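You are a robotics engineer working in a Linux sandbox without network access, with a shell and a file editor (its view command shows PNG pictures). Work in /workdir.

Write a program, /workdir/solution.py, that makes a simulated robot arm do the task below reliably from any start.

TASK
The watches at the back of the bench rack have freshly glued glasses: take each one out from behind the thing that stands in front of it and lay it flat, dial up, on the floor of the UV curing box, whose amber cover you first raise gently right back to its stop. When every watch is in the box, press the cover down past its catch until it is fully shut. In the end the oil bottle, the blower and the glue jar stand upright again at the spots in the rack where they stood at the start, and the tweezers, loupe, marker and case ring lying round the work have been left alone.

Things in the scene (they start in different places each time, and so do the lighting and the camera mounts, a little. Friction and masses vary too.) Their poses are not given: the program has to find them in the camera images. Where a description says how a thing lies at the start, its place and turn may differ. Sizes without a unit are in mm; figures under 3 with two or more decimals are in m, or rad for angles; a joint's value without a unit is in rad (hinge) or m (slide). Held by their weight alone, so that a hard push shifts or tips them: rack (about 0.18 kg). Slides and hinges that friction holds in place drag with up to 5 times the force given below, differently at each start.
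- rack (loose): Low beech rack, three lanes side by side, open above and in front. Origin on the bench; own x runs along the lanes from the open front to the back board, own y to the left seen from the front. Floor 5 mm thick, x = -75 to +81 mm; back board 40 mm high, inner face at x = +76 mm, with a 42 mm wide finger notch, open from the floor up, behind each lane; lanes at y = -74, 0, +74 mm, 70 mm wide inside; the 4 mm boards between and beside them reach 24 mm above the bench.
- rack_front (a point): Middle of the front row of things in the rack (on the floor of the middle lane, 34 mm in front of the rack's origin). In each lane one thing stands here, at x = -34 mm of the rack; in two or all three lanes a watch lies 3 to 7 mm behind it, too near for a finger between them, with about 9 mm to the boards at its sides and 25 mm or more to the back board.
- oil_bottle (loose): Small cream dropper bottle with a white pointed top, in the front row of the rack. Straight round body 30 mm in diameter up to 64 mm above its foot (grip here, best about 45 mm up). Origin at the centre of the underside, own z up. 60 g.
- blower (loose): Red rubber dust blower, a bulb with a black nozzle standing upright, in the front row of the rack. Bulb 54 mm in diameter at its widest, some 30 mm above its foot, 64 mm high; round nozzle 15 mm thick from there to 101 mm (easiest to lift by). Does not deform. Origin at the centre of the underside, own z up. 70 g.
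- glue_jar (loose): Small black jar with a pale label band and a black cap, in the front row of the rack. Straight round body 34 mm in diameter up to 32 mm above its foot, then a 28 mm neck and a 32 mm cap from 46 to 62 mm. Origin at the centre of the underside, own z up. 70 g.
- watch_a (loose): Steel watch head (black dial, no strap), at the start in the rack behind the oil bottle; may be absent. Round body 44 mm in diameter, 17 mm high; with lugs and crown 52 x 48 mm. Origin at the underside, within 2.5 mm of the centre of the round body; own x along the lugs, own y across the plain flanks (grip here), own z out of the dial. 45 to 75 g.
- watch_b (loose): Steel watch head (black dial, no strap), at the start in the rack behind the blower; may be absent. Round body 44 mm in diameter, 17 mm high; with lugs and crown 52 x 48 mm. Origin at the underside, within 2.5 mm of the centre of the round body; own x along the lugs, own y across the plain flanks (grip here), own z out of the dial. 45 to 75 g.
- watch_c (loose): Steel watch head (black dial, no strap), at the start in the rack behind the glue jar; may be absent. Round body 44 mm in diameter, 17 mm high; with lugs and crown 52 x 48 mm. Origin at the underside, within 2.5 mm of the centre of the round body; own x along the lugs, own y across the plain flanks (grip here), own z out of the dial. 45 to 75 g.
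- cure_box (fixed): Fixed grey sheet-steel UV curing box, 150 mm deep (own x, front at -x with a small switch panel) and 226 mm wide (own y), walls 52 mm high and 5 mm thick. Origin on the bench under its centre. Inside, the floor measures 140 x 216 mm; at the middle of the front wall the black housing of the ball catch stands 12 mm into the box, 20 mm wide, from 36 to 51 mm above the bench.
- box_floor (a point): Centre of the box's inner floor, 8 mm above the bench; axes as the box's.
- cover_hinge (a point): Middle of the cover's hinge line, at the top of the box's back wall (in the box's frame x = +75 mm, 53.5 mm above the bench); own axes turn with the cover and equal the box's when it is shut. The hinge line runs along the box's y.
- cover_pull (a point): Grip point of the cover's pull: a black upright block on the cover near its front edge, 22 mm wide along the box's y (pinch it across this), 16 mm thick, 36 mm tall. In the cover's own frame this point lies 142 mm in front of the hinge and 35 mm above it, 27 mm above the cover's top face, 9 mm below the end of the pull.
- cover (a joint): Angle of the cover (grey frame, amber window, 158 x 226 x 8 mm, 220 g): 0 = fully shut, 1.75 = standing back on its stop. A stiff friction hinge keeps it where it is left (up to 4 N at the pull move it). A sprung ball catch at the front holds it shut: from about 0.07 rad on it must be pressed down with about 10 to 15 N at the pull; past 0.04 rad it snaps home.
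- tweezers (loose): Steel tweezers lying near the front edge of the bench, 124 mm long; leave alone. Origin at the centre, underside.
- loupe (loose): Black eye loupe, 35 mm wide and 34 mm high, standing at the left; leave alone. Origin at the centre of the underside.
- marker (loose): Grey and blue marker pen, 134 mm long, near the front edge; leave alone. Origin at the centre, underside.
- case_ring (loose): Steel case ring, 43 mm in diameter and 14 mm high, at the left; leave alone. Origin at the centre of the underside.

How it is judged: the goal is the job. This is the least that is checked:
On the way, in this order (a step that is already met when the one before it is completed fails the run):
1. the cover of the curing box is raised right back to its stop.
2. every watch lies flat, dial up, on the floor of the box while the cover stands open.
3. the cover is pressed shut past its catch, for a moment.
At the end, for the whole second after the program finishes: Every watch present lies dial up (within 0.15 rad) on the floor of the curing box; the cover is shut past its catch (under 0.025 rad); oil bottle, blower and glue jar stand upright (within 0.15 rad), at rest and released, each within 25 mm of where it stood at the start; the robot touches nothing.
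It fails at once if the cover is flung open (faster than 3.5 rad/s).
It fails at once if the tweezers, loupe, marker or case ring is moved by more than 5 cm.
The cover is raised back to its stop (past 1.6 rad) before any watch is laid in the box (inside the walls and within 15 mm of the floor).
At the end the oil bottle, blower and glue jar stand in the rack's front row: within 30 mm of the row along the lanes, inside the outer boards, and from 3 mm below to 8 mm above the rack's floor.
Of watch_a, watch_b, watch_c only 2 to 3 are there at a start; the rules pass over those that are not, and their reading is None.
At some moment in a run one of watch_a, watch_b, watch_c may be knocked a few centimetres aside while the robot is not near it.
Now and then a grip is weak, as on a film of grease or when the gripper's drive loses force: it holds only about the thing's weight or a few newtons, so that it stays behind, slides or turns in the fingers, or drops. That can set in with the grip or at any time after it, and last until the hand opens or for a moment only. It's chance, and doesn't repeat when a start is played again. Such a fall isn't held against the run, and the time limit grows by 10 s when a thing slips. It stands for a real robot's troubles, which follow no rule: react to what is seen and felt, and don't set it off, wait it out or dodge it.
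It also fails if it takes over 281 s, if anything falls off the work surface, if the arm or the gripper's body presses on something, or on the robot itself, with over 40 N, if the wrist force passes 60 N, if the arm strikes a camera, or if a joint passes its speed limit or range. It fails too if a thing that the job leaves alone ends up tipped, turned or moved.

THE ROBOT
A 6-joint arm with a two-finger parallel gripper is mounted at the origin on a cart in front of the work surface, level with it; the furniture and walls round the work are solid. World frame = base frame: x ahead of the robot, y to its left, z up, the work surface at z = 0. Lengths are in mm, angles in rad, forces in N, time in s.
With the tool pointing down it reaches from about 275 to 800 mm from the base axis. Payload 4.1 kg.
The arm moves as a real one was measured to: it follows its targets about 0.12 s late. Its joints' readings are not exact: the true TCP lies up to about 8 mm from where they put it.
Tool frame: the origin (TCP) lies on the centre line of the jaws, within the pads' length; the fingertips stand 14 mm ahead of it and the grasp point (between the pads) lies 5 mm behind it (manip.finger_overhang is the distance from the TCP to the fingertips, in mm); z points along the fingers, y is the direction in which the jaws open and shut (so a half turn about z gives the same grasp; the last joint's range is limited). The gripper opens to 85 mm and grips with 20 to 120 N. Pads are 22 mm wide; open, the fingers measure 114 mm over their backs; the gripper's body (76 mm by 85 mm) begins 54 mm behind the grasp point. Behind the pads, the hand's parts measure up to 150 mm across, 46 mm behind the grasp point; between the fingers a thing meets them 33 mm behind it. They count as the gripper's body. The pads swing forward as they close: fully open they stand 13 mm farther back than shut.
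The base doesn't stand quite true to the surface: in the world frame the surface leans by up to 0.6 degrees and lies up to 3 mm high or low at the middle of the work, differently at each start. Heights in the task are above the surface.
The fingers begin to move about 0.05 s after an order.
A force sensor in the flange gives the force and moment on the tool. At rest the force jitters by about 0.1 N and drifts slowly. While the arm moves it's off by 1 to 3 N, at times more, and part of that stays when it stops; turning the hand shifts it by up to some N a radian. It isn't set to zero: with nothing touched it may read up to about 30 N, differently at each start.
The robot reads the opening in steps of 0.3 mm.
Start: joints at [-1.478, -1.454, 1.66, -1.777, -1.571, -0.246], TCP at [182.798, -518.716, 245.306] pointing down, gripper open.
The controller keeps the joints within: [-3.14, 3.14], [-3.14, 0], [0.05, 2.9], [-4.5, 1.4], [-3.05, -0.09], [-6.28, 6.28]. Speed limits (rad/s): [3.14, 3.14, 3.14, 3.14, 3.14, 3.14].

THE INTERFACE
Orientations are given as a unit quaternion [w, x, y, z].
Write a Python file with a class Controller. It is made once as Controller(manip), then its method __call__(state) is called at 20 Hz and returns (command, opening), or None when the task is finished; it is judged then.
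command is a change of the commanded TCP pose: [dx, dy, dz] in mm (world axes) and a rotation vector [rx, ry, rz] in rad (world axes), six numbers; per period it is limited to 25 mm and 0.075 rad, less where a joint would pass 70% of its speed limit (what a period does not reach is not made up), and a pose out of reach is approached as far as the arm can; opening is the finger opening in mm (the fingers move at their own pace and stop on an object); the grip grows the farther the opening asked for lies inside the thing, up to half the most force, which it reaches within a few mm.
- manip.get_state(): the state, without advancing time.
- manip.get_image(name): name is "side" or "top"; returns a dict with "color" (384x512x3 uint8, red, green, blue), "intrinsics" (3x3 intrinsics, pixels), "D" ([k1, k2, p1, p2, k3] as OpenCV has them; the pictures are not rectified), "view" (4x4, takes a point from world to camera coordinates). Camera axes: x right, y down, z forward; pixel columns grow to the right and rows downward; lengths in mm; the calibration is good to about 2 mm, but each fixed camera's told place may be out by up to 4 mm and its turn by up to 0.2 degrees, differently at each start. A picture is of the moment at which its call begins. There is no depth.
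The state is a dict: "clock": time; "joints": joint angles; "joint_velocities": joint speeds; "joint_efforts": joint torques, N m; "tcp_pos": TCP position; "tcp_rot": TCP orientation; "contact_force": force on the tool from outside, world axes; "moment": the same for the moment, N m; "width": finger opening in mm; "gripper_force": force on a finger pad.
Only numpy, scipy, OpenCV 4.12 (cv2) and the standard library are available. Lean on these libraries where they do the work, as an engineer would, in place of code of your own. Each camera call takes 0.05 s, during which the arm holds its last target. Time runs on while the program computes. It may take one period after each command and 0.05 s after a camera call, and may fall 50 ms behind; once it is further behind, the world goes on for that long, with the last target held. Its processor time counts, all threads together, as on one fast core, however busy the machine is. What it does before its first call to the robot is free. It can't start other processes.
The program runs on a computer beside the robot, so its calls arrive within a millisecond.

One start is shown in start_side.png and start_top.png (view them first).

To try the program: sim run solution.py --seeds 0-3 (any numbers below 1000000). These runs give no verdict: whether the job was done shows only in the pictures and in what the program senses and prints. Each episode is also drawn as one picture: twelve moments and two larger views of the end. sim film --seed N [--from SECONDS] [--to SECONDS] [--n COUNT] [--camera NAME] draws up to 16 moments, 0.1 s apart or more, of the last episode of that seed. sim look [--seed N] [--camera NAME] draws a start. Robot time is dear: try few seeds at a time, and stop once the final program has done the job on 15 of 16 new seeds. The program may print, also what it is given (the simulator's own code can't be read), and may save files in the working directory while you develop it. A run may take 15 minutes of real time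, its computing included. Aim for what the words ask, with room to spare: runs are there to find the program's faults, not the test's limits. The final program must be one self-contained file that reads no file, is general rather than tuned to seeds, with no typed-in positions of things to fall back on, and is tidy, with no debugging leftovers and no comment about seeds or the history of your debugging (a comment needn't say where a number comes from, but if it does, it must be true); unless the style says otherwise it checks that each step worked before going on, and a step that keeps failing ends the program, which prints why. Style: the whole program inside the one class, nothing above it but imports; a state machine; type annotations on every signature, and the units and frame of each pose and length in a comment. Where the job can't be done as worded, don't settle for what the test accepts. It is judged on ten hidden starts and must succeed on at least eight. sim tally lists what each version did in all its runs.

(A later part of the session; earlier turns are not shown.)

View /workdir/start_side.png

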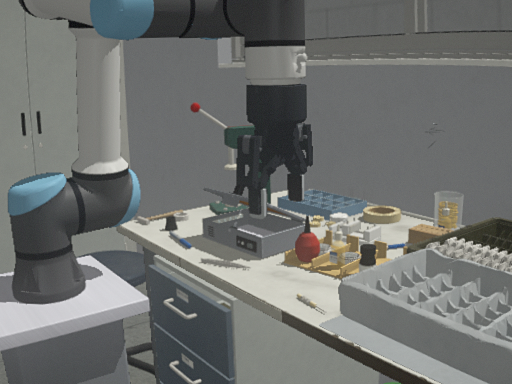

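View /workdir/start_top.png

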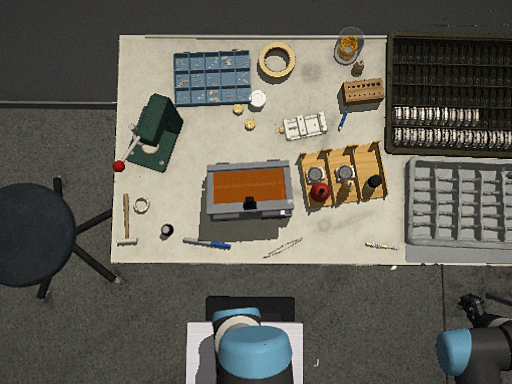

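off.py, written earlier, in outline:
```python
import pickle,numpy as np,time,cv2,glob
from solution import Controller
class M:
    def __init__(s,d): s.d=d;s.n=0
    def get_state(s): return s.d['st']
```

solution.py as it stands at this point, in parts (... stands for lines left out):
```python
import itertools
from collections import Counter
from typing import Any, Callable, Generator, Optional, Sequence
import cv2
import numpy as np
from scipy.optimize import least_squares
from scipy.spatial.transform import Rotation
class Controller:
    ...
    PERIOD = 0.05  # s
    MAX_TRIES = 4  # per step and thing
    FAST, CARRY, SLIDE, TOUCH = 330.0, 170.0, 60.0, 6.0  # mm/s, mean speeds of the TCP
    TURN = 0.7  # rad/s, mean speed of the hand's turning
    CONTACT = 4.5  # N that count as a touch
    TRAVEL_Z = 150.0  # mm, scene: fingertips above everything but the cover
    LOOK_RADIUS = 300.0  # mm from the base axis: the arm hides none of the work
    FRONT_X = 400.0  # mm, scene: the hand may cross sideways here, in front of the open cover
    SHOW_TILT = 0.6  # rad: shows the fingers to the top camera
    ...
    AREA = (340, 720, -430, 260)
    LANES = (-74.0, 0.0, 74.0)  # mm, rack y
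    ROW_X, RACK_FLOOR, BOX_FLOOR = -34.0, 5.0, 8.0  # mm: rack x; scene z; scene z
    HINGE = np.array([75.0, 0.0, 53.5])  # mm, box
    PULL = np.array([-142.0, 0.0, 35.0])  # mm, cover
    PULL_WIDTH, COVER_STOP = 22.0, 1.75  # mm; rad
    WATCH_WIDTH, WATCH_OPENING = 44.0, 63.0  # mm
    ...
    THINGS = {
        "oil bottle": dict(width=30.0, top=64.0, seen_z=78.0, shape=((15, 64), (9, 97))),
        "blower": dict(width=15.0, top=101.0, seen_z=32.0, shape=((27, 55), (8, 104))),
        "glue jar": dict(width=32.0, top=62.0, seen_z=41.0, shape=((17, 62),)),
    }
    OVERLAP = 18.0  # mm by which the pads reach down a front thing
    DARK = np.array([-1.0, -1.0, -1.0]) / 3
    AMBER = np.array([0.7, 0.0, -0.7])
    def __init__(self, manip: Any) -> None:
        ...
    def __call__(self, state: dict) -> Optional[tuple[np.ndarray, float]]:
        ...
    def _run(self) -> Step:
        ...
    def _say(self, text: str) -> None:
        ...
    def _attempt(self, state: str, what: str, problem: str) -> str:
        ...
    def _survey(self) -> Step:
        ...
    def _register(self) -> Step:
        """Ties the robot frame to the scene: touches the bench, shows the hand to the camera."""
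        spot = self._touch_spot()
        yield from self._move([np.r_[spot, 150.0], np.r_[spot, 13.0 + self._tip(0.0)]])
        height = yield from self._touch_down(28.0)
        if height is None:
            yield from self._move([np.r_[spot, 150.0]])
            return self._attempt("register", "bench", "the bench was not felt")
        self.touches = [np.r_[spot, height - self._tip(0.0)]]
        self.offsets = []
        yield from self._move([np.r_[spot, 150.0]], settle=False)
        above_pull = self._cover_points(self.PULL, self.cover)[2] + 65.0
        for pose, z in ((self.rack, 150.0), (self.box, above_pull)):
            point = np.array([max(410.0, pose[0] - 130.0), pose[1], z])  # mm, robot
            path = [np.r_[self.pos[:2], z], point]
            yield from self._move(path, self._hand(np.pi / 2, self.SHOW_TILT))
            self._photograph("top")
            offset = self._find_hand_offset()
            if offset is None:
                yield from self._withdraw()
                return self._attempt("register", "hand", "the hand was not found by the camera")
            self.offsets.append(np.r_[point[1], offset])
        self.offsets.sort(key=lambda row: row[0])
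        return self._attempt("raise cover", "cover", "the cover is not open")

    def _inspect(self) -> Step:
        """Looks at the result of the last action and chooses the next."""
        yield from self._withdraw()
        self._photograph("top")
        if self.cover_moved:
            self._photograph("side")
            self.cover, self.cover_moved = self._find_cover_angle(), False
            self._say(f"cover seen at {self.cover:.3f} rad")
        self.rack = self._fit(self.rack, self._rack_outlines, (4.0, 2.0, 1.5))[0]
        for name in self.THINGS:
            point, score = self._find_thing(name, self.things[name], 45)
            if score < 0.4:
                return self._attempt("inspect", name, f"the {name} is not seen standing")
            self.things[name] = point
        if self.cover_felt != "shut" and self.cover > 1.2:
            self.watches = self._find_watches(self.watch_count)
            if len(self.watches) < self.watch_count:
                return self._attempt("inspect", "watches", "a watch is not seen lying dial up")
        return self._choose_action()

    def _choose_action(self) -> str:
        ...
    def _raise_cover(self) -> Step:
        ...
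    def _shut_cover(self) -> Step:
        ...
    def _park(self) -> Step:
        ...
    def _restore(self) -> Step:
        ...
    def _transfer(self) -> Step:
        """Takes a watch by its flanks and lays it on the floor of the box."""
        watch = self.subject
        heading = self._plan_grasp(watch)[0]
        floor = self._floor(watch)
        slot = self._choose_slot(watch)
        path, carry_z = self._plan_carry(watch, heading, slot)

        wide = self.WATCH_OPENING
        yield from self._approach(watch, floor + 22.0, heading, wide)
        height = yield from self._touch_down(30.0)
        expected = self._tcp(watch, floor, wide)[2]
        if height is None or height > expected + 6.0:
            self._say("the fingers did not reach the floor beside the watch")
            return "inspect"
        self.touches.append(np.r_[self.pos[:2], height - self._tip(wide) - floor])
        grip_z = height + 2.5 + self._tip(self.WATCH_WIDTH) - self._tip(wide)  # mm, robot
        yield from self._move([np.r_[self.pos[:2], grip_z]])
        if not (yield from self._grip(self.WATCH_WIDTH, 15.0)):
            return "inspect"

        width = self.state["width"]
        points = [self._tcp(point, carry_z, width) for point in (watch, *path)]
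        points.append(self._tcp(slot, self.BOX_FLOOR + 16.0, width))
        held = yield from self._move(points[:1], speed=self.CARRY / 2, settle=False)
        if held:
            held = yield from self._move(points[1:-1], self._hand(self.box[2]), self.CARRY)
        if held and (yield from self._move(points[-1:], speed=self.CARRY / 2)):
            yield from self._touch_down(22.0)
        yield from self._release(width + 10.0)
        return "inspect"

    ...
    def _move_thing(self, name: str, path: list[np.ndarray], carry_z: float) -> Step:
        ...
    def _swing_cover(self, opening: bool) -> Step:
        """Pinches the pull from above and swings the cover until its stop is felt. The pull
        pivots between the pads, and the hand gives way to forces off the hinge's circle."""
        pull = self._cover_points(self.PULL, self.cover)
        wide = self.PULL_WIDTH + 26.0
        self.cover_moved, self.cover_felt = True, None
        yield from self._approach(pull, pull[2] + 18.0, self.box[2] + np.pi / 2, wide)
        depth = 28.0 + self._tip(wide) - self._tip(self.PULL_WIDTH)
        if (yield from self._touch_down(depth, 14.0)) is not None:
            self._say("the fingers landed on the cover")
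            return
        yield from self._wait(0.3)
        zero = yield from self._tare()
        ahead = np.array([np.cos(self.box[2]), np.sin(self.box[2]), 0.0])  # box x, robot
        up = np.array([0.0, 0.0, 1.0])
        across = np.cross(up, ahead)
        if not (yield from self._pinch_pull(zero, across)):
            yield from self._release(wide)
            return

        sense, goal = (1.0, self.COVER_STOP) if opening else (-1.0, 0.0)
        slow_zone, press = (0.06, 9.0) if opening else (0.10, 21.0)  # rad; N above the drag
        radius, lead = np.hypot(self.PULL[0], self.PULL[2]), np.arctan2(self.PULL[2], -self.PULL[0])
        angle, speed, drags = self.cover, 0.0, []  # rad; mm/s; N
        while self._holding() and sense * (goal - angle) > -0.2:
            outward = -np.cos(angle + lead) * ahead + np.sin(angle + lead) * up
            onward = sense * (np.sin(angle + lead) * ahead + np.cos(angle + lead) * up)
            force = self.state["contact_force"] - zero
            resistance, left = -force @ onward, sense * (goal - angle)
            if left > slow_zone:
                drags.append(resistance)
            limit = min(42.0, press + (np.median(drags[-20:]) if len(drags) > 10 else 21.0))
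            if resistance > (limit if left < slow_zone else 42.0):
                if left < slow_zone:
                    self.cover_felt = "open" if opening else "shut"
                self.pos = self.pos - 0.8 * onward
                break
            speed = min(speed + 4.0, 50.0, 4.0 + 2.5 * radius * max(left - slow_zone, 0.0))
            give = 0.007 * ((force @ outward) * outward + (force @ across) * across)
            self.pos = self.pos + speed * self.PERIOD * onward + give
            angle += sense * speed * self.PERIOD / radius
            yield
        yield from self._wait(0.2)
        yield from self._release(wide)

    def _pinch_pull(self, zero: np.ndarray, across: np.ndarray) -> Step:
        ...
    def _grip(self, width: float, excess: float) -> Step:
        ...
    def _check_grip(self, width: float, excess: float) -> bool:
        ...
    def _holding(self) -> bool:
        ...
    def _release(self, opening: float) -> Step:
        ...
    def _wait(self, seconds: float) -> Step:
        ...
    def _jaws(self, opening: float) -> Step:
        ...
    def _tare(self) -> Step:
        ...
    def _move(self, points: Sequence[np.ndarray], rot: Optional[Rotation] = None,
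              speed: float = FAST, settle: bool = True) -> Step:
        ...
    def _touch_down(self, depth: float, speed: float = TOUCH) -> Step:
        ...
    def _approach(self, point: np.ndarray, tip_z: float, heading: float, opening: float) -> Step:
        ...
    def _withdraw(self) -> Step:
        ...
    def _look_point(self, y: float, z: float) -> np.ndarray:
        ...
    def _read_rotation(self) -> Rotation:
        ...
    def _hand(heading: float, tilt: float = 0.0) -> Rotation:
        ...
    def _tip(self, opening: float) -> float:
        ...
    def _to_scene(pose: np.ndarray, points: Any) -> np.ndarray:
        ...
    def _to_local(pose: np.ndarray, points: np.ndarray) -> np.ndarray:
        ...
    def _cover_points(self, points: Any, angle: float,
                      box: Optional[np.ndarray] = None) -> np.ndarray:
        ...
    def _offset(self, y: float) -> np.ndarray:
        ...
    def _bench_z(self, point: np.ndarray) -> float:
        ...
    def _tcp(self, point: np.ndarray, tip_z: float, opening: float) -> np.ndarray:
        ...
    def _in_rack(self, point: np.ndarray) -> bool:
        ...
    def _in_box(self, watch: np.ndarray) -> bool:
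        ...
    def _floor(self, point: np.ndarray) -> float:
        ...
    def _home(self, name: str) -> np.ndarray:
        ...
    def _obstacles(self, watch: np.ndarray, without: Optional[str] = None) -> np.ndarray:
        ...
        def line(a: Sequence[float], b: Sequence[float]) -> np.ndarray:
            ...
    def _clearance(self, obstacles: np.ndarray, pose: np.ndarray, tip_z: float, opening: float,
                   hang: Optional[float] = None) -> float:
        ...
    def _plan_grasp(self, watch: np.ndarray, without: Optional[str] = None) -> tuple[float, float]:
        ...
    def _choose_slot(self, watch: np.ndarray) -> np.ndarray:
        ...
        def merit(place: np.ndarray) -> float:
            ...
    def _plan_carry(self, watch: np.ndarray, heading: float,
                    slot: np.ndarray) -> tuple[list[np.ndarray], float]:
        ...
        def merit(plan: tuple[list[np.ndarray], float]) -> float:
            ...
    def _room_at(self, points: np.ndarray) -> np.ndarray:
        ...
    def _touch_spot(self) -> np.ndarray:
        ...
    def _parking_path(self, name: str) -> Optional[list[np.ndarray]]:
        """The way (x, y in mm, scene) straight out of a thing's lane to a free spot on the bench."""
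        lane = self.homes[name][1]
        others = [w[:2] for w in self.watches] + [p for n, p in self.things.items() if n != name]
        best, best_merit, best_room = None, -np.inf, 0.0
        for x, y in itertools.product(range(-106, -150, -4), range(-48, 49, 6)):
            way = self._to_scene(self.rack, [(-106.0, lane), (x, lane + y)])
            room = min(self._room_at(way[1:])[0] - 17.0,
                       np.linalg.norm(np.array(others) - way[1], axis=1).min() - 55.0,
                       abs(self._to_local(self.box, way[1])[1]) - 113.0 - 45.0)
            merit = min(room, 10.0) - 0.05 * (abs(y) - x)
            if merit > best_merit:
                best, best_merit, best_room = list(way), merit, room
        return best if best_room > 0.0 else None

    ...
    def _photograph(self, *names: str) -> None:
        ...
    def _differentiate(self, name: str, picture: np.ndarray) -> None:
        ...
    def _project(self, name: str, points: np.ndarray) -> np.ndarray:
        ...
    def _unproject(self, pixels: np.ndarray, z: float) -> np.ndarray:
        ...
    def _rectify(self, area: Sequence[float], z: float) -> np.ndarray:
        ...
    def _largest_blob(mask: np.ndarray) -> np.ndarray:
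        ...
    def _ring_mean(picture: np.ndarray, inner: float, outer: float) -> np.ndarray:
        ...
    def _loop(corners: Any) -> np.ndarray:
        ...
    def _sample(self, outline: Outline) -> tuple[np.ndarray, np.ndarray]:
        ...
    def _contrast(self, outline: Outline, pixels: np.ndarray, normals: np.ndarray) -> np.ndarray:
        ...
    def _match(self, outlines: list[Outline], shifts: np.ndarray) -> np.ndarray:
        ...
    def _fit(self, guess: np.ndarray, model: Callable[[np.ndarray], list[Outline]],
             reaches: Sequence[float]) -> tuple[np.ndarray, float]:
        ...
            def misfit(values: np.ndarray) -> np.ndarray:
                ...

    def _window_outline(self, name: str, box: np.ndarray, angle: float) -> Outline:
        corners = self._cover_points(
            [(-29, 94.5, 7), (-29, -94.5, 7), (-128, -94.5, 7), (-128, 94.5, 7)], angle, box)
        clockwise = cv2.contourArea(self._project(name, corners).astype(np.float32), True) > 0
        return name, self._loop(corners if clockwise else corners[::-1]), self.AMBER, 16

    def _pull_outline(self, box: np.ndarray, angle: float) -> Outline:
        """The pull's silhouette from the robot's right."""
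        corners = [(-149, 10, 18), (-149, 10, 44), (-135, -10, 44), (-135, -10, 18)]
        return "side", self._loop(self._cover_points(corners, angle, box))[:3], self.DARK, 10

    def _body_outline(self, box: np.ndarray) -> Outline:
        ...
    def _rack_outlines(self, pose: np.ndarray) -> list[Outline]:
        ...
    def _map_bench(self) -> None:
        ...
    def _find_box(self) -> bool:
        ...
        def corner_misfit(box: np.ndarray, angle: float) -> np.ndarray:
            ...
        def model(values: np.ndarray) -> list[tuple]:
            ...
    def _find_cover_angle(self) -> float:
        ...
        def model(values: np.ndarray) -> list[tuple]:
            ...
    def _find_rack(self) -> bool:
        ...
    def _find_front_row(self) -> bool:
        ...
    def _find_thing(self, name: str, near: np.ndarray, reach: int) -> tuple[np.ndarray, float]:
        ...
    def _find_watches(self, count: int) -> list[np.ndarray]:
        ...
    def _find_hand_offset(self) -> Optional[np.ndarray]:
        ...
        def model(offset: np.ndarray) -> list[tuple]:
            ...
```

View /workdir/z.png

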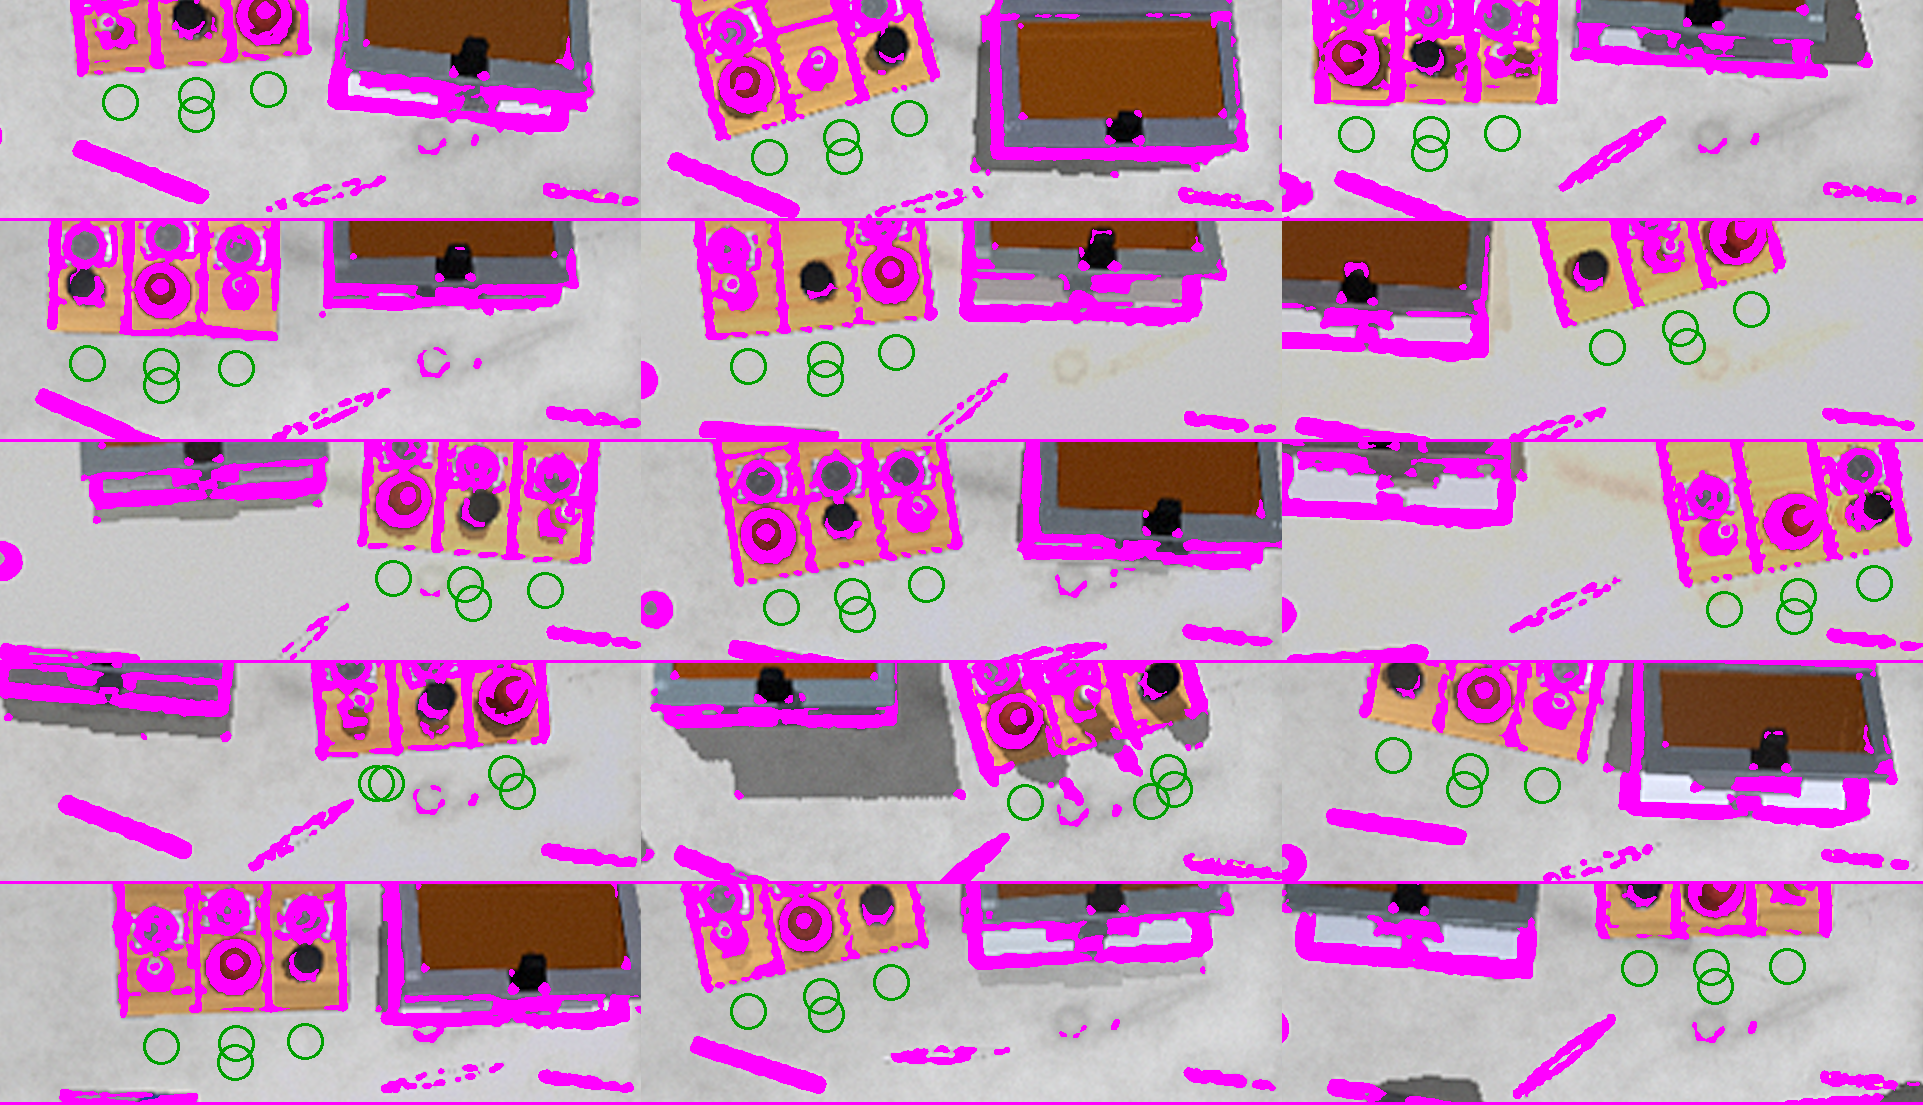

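```bash
cd /workdir; python3 - <<'E'
s=open('solution.py').read()
s=s.replace('''        for x, y in itertools.product(range(-106, -150, -4), range(-48, 49, 6)):
            way = self._to_scene(self.rack, [(-106.0, lane), (x, lane + y)])''','''        out = -90.0 - self.THINGS[name]["shape"][0][0]  # rack x that leaves the hand room, mm
        for x, y in itertools.product(out - np.arange(0.0, 41.0, 4.0), range(-48, 49, 6)):
            way = self._to_scene(self.rack, [(out, lane), (x, lane + y)])''')
open('solution.py','w').write(s)
E
cat > tail.py <<'E'

import pickle as _pk
_C=Controller
class Controller(_C):
    def __init__(s,m):
        s.L=[];s.P=[];s.S=[];super().__init__(m)
    def _say(s,t):
        s.S.append((s.state['clock'],t));super()._say(t)
    def _photograph(s,*n):
        super()._photograph(*n)
        s.P.append((s.state,{k:{a:(b.astype(np.float16) if a=='color' else b) for a,b in s.cameras[k].items() if a!='slopes'} for k in n},s.snapv()))
    def snapv(s):
        return dict(box=s.box,rack=s.rack,cover=s.cover,things=dict(s.things),watches=list(s.watches),offsets=list(s.offsets),touches=list(s.touches),side_shift=s.side_shift,homes=dict(s.homes),white=s.white)
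    def _choose_action(s):
        if s.VERB: print('         ',{k[:3]:s._to_local(s.rack,v).round(1).tolist() for k,v in s.things.items()},[(s._to_local(s.box if s._in_box(w) else s.rack,w).round().tolist(),round(w[2],2)) for w in s.watches])
        return super()._choose_action()
    VERB=True
    def __call__(s,st):
        r=super().__call__(st);s.L.append((st,s.pos.copy(),s.opening))
        if r is None or st['clock']>278 or len(s.L)%400==0:
            _pk.dump((s.L,s.P,s.S,s.snapv()),open('/workdir/logs/%d_%d.pkl'%tuple(abs(s.L[0][0]['contact_force'][:2]*100)),'wb'))
        if r is None: print('log %d_%d'%tuple(abs(s.L[0][0]['contact_force'][:2]*100)),np.round(s.offsets,1).tolist(),np.round(s.touches,1).tolist())
        return r
E
mkdir -p logs; cat > dev.sh <<'E'
cat solution.py tail.py > dev.py; sim run dev.py --seeds $1
E
sh dev.sh 3
```

```text
seed 3: ran (65.69 s, 0.94 s of it while the program computed)
  peaks (forces smoothed over 0.04 s; joint_speed as a share of its limit): {'wrist_N': 33.62, 'joint_speed': 0.42}
  printed:
       2.6 s  3 watches, cover at 0.38 rad
      10.9 s  raise cover: cover
      30.1 s  cover seen at 1.680 rad
              {'oil': [-32.9, -75.9], 'blo': [-35.0, 0.0], 'glu': [-35.0, 74.0]} [([11.0, -74.0], np.float64(0.01)), ([20.0, -2.0], np.float64(0.05)), ([10.0, 78.0], np.float64(0.03))]
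      30.1 s  raise cover: cover (try 2)
      41.4 s  cover seen at 1.680 rad
              {'oil': [-33.0, -75.8], 'blo': [-34.9, -0.9], 'glu': [-34.8, 73.1]} [([11.0, -74.0], np.float64(0.01)), ([20.0, -3.0], np.float64(0.05)), ([4.0, 86.0], np.float64(-0.07))]
      41.4 s  raise cover: cover (try 3)
      52.7 s  cover seen at 1.680 rad
              {'oil': [-33.0, -75.8], 'blo': [-35.0, -0.9], 'glu': [-34.9, 73.1]} [([11.0, -74.0], np.float64(0.0)), ([20.0, -3.0], np.float64(0.05)), ([3.0, 86.0], np.float64(-0.07))]
      52.7 s  raise cover: cover (try 4)
      64.0 s  cover seen at 1.680 rad
              {'oil': [-33.0, -75.9], 'blo': [-34.9, -0.9], 'glu': [-34.9, 73.1]} [([11.0, -74.0], np.float64(0.0)), ([20.0, -3.0], np.float64(0.05)), ([3.0, 86.0], np.float64(-0.07))]
      64.0 s  stopped: the cover is not at its stop after 4 tries
    log 310_14 [[-226.8, 2.5, 2.0], [45.1, 4.5, 0.8]] [[396.0, 49.0, 1.3]]
seed 3 drawn, picture: /workdir/pics/film_18_3.png
1 run
```

```bash
cd /workdir; cat > lg.py <<'E'
import pickle,sys,numpy as np,cv2
from solution import Controller
from off import M
def load(n): return pickle.load(open(f'logs/{n}.pkl','rb'))
def trace(n,a,b,k=4):
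    L=load(n)[0];z=None
    for i,(s,p,o) in enumerate(L):
        if a<=s['clock']<=b:
            if z is None: z=s['contact_force']
            if i%k==0: print(f"{s['clock']:.2f}",s['tcp_pos'].round(1),(s['contact_force']-z).round(1),f"o {o:.1f} w {s['width']:.1f} g {s['gripper_force']:.0f}")
def ctl(n,i):
    L,P,S,V=load(n)
    def mk(j):
        return dict({k:dict(v,color=v['color'].astype(np.float32)) for k,v in P[j][1].items()},st=P[j][0])
    c=Controller(M(mk(0)));c._photograph('top','side');c._map_bench()
    c.manip=M(mk(i));c.state=P[i][0];c._photograph(*P[i][1])
    for k,v in P[i][2].items():
        if k!='white': setattr(c,k,v)
    return c
def draw(c,name,outs,cen,h=60,f=6):
    u=c._project(name,np.array(cen,float)).astype(int)-h
    im=cv2.resize(np.clip(c.cameras[name]['color'][u[1]:u[1]+2*h,u[0]:u[0]+2*h],0,255).astype(np.uint8),None,fx=f,fy=f,interpolation=cv2.INTER_CUBIC)
    for o in outs:
        for a,b in (c._project(name,o[1])-u+.5)*f-.5: cv2.line(im,a.round().astype(int),b.round().astype(int),(0,255,0),1)
    return im
if __name__=='__main__': trace(sys.argv[1],float(sys.argv[2]),float(sys.argv[3]),int(sys.argv[4]))
E
python3 lg.py 310_14 15 28.5 4; python3 - <<'E'
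from lg import *
c=ctl('310_14',3)
cv2.imwrite('z.png',np.hstack([draw(c,n,[c._window_outline(n,c.box,1.75)],[*c.box[:2],100],70) for n in('top','side')])[...,::-1])
for n in('top','side'):
    A=np.arange(1.5,1.9,.02);print(n,np.array([c._match([c._window_outline(n,c.box,a)],np.zeros((1,2)))[0] for a in A]))
E
```

View /workdir/z.png

View /workdir/pics/film_18_3.png

```text
15.10 [ 509.1 -224.7  144.3] [-0.1 -0.6  0.4] o 48.0 w 48.1 g 0
15.30 [ 509.1 -224.7  144.1] [ 0.2 -0.4  0.5] o 48.0 w 48.1 g 0
15.50 [ 509.1 -224.7  144.1] [ 0.3 -0.1  0.4] o 48.0 w 48.1 g 0
15.70 [ 509.1 -224.7  144.1] [ 0.4 -0.3  0.3] o 39.0 w 45.2 g 0
15.90 [ 509.1 -224.7  144.1] [-0.2 -0.3  0.3] o 33.9 w 35.2 g 0
16.10 [ 509.1 -224.7  144.1] [ 0.8 -0.2  0.2] o 31.1 w 32.6 g 0
16.30 [ 509.1 -224.7  144.1] [ 0.7 -0.5  0.5] o 28.3 w 29.8 g 0
16.50 [ 509.1 -224.7  144.1] [ 0.4 -0.5  0.5] o 25.5 w 27.0 g 0
16.70 [ 509.1 -225.5  144.3] [ 1.  -8.2 -1.5] o 23.4 w 24.2 g 4
16.90 [ 509.1 -225.9  144.3] [ 0.7 -8.  -1.1] o 23.4 w 23.4 g 4
17.10 [ 509.1 -226.1  144.3] [ 0.2 -5.6 -0.2] o 22.0 w 23.4 g 3
17.30 [ 509.1 -226.6  144.4] [ 0.6 -7.5 -0.1] o 22.0 w 22.1 g 4
17.50 [ 509.1 -226.8  144.4] [-0.7 -4.3  1.7] o 19.9 w 21.6 g 18
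17.70 [ 509.1 -226.8  144.5] [-1.8 -2.   4.2] o 17.1 w 20.8 g 59
17.90 [ 509.1 -226.8  144.5] [-2.2 -1.7  4.8] o 15.0 w 20.8 g 59
18.10 [ 509.1 -226.9  144.5] [-2.4 -1.1  4.8] o 15.0 w 20.8 g 59
18.30 [ 509.2 -226.8  144.7] [-2.5 -2.  -4.2] o 15.0 w 20.8 g 59
18.50 [ 510.7 -226.7  146.7] [-4.3 -3.5 -9.3] o 15.0 w 20.8 g 59
18.70 [ 514.5 -226.7  151.4] [ -8.   -1.7 -11. ] o 15.0 w 20.8 g 59
18.90 [ 520.7 -226.7  158.4] [-9.  -1.3 -8.7] o 15.0 w 20.8 g 59
19.10 [ 527.7 -226.6  165.5] [-10.1   0.2  -8.1] o 15.0 w 20.8 g 59
19.30 [ 535.3 -226.6  172. ] [-10.5   1.3  -6.6] o 15.0 w 20.8 g 59
19.50 [ 543.3 -226.5  178.1] [-10.6   1.1  -6.3] o 15.0 w 20.8 g 59
19.70 [ 551.7 -226.4  183.6] [-10.8   2.9  -4.7] o 15.0 w 20.8 g 59
19.90 [ 560.4 -226.3  188.6] [-11.6   3.1  -3.6] o 15.0 w 20.8 g 59
20.10 [ 569.5 -226.3  192.9] [-12.    2.3  -4.1] o 15.0 w 20.8 g 59
20.30 [ 578.8 -226.2  196.7] [-12.3   4.6  -2.4] o 15.0 w 20.8 g 59
20.50 [ 588.4 -226.1  199.8] [-12.1   3.9  -0.6] o 15.0 w 20.8 g 59
20.70 [ 598.2 -226.   202.2] [-12.9   3.5   0.2] o 15.0 w 20.8 g 59
20.90 [ 608.1 -225.9  204. ] [-11.5   4.    1.1] o 15.0 w 20.8 g 59
21.10 [ 618.1 -225.8  205.2] [-12.4   4.1   2.2] o 15.0 w 20.8 g 59
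21.30 [ 628.1 -225.7  205.7] [-11.2   4.1   2.9] o 15.0 w 20.8 g 59
21.50 [ 638.2 -225.6  205.4] [-10.8   4.6   4. ] o 15.0 w 20.8 g 59
21.70 [ 648.2 -225.5  204.6] [-10.6   4.2   5.5] o 15.0 w 20.8 g 59
21.90 [ 658.1 -225.4  203. ] [-9.9  4.3  4.8] o 15.0 w 20.8 g 59
22.10 [ 666.8 -225.3  201.1] [-9.9  3.8  6.4] o 15.0 w 20.8 g 59
22.30 [ 672.2 -225.2  199.6] [-9.5  3.6  6.9] o 15.0 w 20.8 g 59
22.50 [ 675.4 -225.2  198.7] [-9.2  2.7  6.4] o 15.0 w 20.8 g 59
22.70 [ 677.2 -225.1  198.1] [-9.5  2.5  6.6] o 15.0 w 20.8 g 59
22.90 [ 678.3 -225.1  197.8] [-9.5  2.3  6.4] o 15.0 w 20.8 g 59
23.10 [ 679.1 -225.1  197.5] [-9.5  1.9  6.1] o 15.0 w 20.8 g 59
23.30 [ 679.8 -225.1  197.2] [-8.4  1.5  5.5] o 15.0 w 20.8 g 59
23.50 [ 680.6 -225.1  197. ] [-8.7  0.9  5. ] o 15.0 w 20.8 g 59
23.70 [ 681.3 -225.   196.7] [-9.3  1.3  5.4] o 15.0 w 20.8 g 59
23.90 [ 682.1 -225.   196.5] [-9.2  1.1  6.1] o 15.0 w 20.8 g 59
24.10 [ 682.8 -225.   196.2] [-9.4  0.7  5.8] o 15.0 w 20.8 g 59
24.30 [ 683.6 -225.   195.9] [-9.9  1.   5.7] o 15.0 w 20.8 g 59
24.50 [ 684.3 -225.   195.6] [-9.5  0.7  5.5] o 15.0 w 20.8 g 59
24.70 [ 685.1 -225.   195.3] [-9.2  0.3  5.8] o 15.0 w 20.8 g 59
24.90 [ 685.8 -225.   195. ] [-9.5  0.5  5.6] o 15.0 w 20.8 g 59
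25.10 [ 686.6 -225.   194.8] [-9.4  0.8  5.8] o 15.0 w 20.8 g 59
25.30 [ 687.3 -224.9  194.5] [-9.3  0.5  5.5] o 15.0 w 20.8 g 59
25.50 [ 688.  -224.9  194.2] [-9.8 -0.   5.4] o 15.0 w 20.8 g 59
25.70 [ 688.8 -224.9  193.8] [-9.5 -0.2  5.8] o 15.0 w 20.8 g 59
25.90 [ 689.5 -224.9  193.5] [-9.3 -0.1  6.1] o 15.0 w 20.8 g 59
26.10 [ 690.3 -224.9  193.2] [-9.   0.5  5.3] o 15.0 w 20.8 g 59
26.30 [ 691.  -224.9  192.9] [-9.2  0.4  5.5] o 15.0 w 20.8 g 59
26.50 [ 691.4 -224.9  192.7] [-17.2   1.8  10.7] o 15.0 w 20.8 g 60
26.70 [ 691.3 -225.   192.8] [-15.2   0.8   8.2] o 15.0 w 20.8 g 60
26.90 [ 691.3 -225.   192.7] [-13.7  -0.    6.9] o 27.0 w 21.1 g 42
27.10 [ 692.3 -224.6  192.5] [0.2 0.5 0.1] o 39.0 w 32.9 g 0
27.30 [ 692.3 -224.6  192.5] [ 0.1 -0.  -0.1] o 48.0 w 44.7 g 0
27.50 [ 692.3 -224.6  192.5] [ 0.5  0.4 -0.3] o 48.0 w 48.1 g 0
27.70 [ 692.1 -224.5  199.3] [ 0.7 -1.4 -0.9] o 48.0 w 48.1 g 0
27.90 [ 692.  -224.6  226.5] [ 1.6  1.2 -0.4] o 48.0 w 48.1 g 0
28.10 [ 669.4 -224.7  237. ] [ 2.6 -0.4 -0.5] o 48.0 w 48.1 g 0
28.30 [ 606.2 -225.1  237.8] [ 0.2 -0.  -0.1] o 48.0 w 48.1 g 0
28.50 [ 517.6 -225.5  238.3] [ 1.7  1.1 -0.5] o 48.0 w 48.1 g 0
top [0.23 0.25 0.28 0.31 0.33 0.39 0.44 0.45 0.47 0.52 0.49 0.38 0.28 0.21 0.17 0.13 0.09 0.05 0.04 0.05]
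side [0.   0.   0.   0.01 0.01 0.01 0.01 0.01 0.01 0.01 0.01 0.   0.   0.   0.   0.01 0.01 0.01 0.01 0.01]
```

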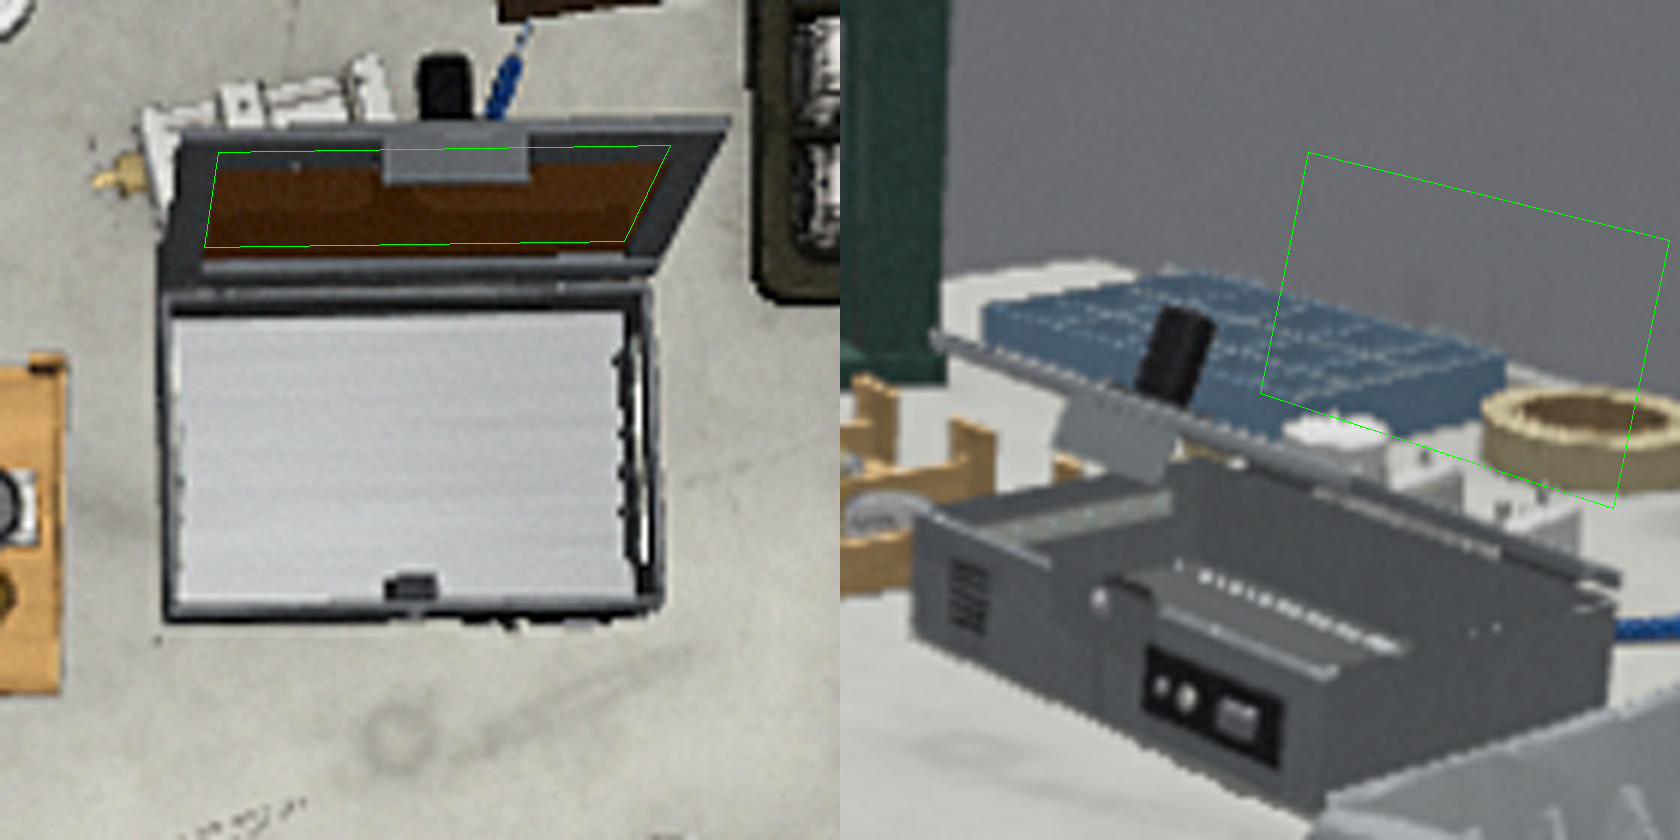

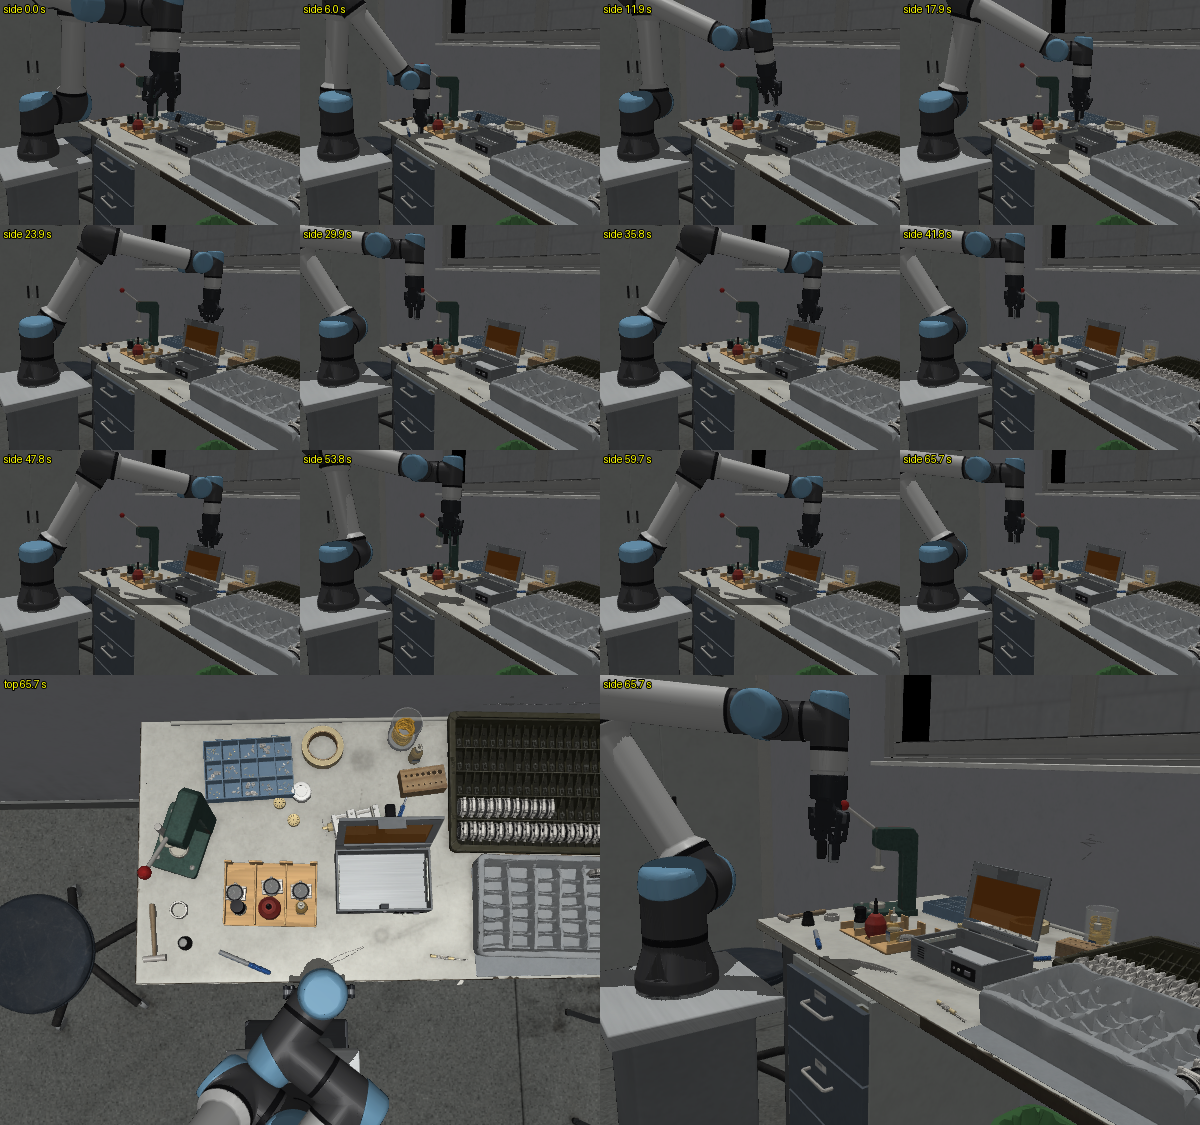

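```bash
cd /workdir; python3 - <<'E'
s=open('solution.py').read()
a=s.index('        corners = self._cover_points(\n            [(-29');b=s.index('    def _pull_outline')
s=s[:a]+'''        """The amber window's rim on the face of the cover that the camera sees."""
        rim = np.array([(-29, 94.5, 7), (-29, -94.5, 7), (-128, -94.5, 7), (-128, 94.5, 7)])
        corners = self._cover_points(rim, angle, box)
        if cv2.contourArea(self._project(name, corners).astype(np.float32), True) < 0:
            corners = self._cover_points(rim[::-1] * [1.0, 1.0, 0.0], angle, box)
        return name, self._loop(corners), self.AMBER, 16

'''+s[b:]
s=s.replace('''        self._photograph("top")
        if self.cover_moved:
            self._photograph("side")
''','''        self._photograph(*(("top", "side") if self.cover_moved else ("top",)))
        if self.cover_moved:
''')
s=s.replace("(0.06, 9.0)","(0.04, 9.0)").replace("13.0 + self._tip(0.0)","15.0 + self._tip(0.0)").replace("self._touch_down(28.0)","self._touch_down(30.0)")
open('solution.py','w').write(s)
E
python3 - <<'E'
from lg import *
c=ctl('310_14',3);c2=ctl('310_14',4);c.cameras['side']=c2.cameras['side']
for n in('top','side'):
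    A=np.arange(1.6,1.9,.02);print(n,np.array([c._match([c._window_outline(n,c.box,a)],np.zeros((1,2)))[0] for a in A]))
print(c._find_cover_angle())
E
```

```text
top [0.05 0.09 0.15 0.24 0.33 0.38 0.48 0.59 0.6  0.55 0.49 0.44 0.39 0.33 0.26]
side [0.23 0.3  0.37 0.45 0.56 0.7  0.85 0.94 0.95 0.89 0.78 0.67 0.59 0.53 0.5 ]
1.7499999999999991
```

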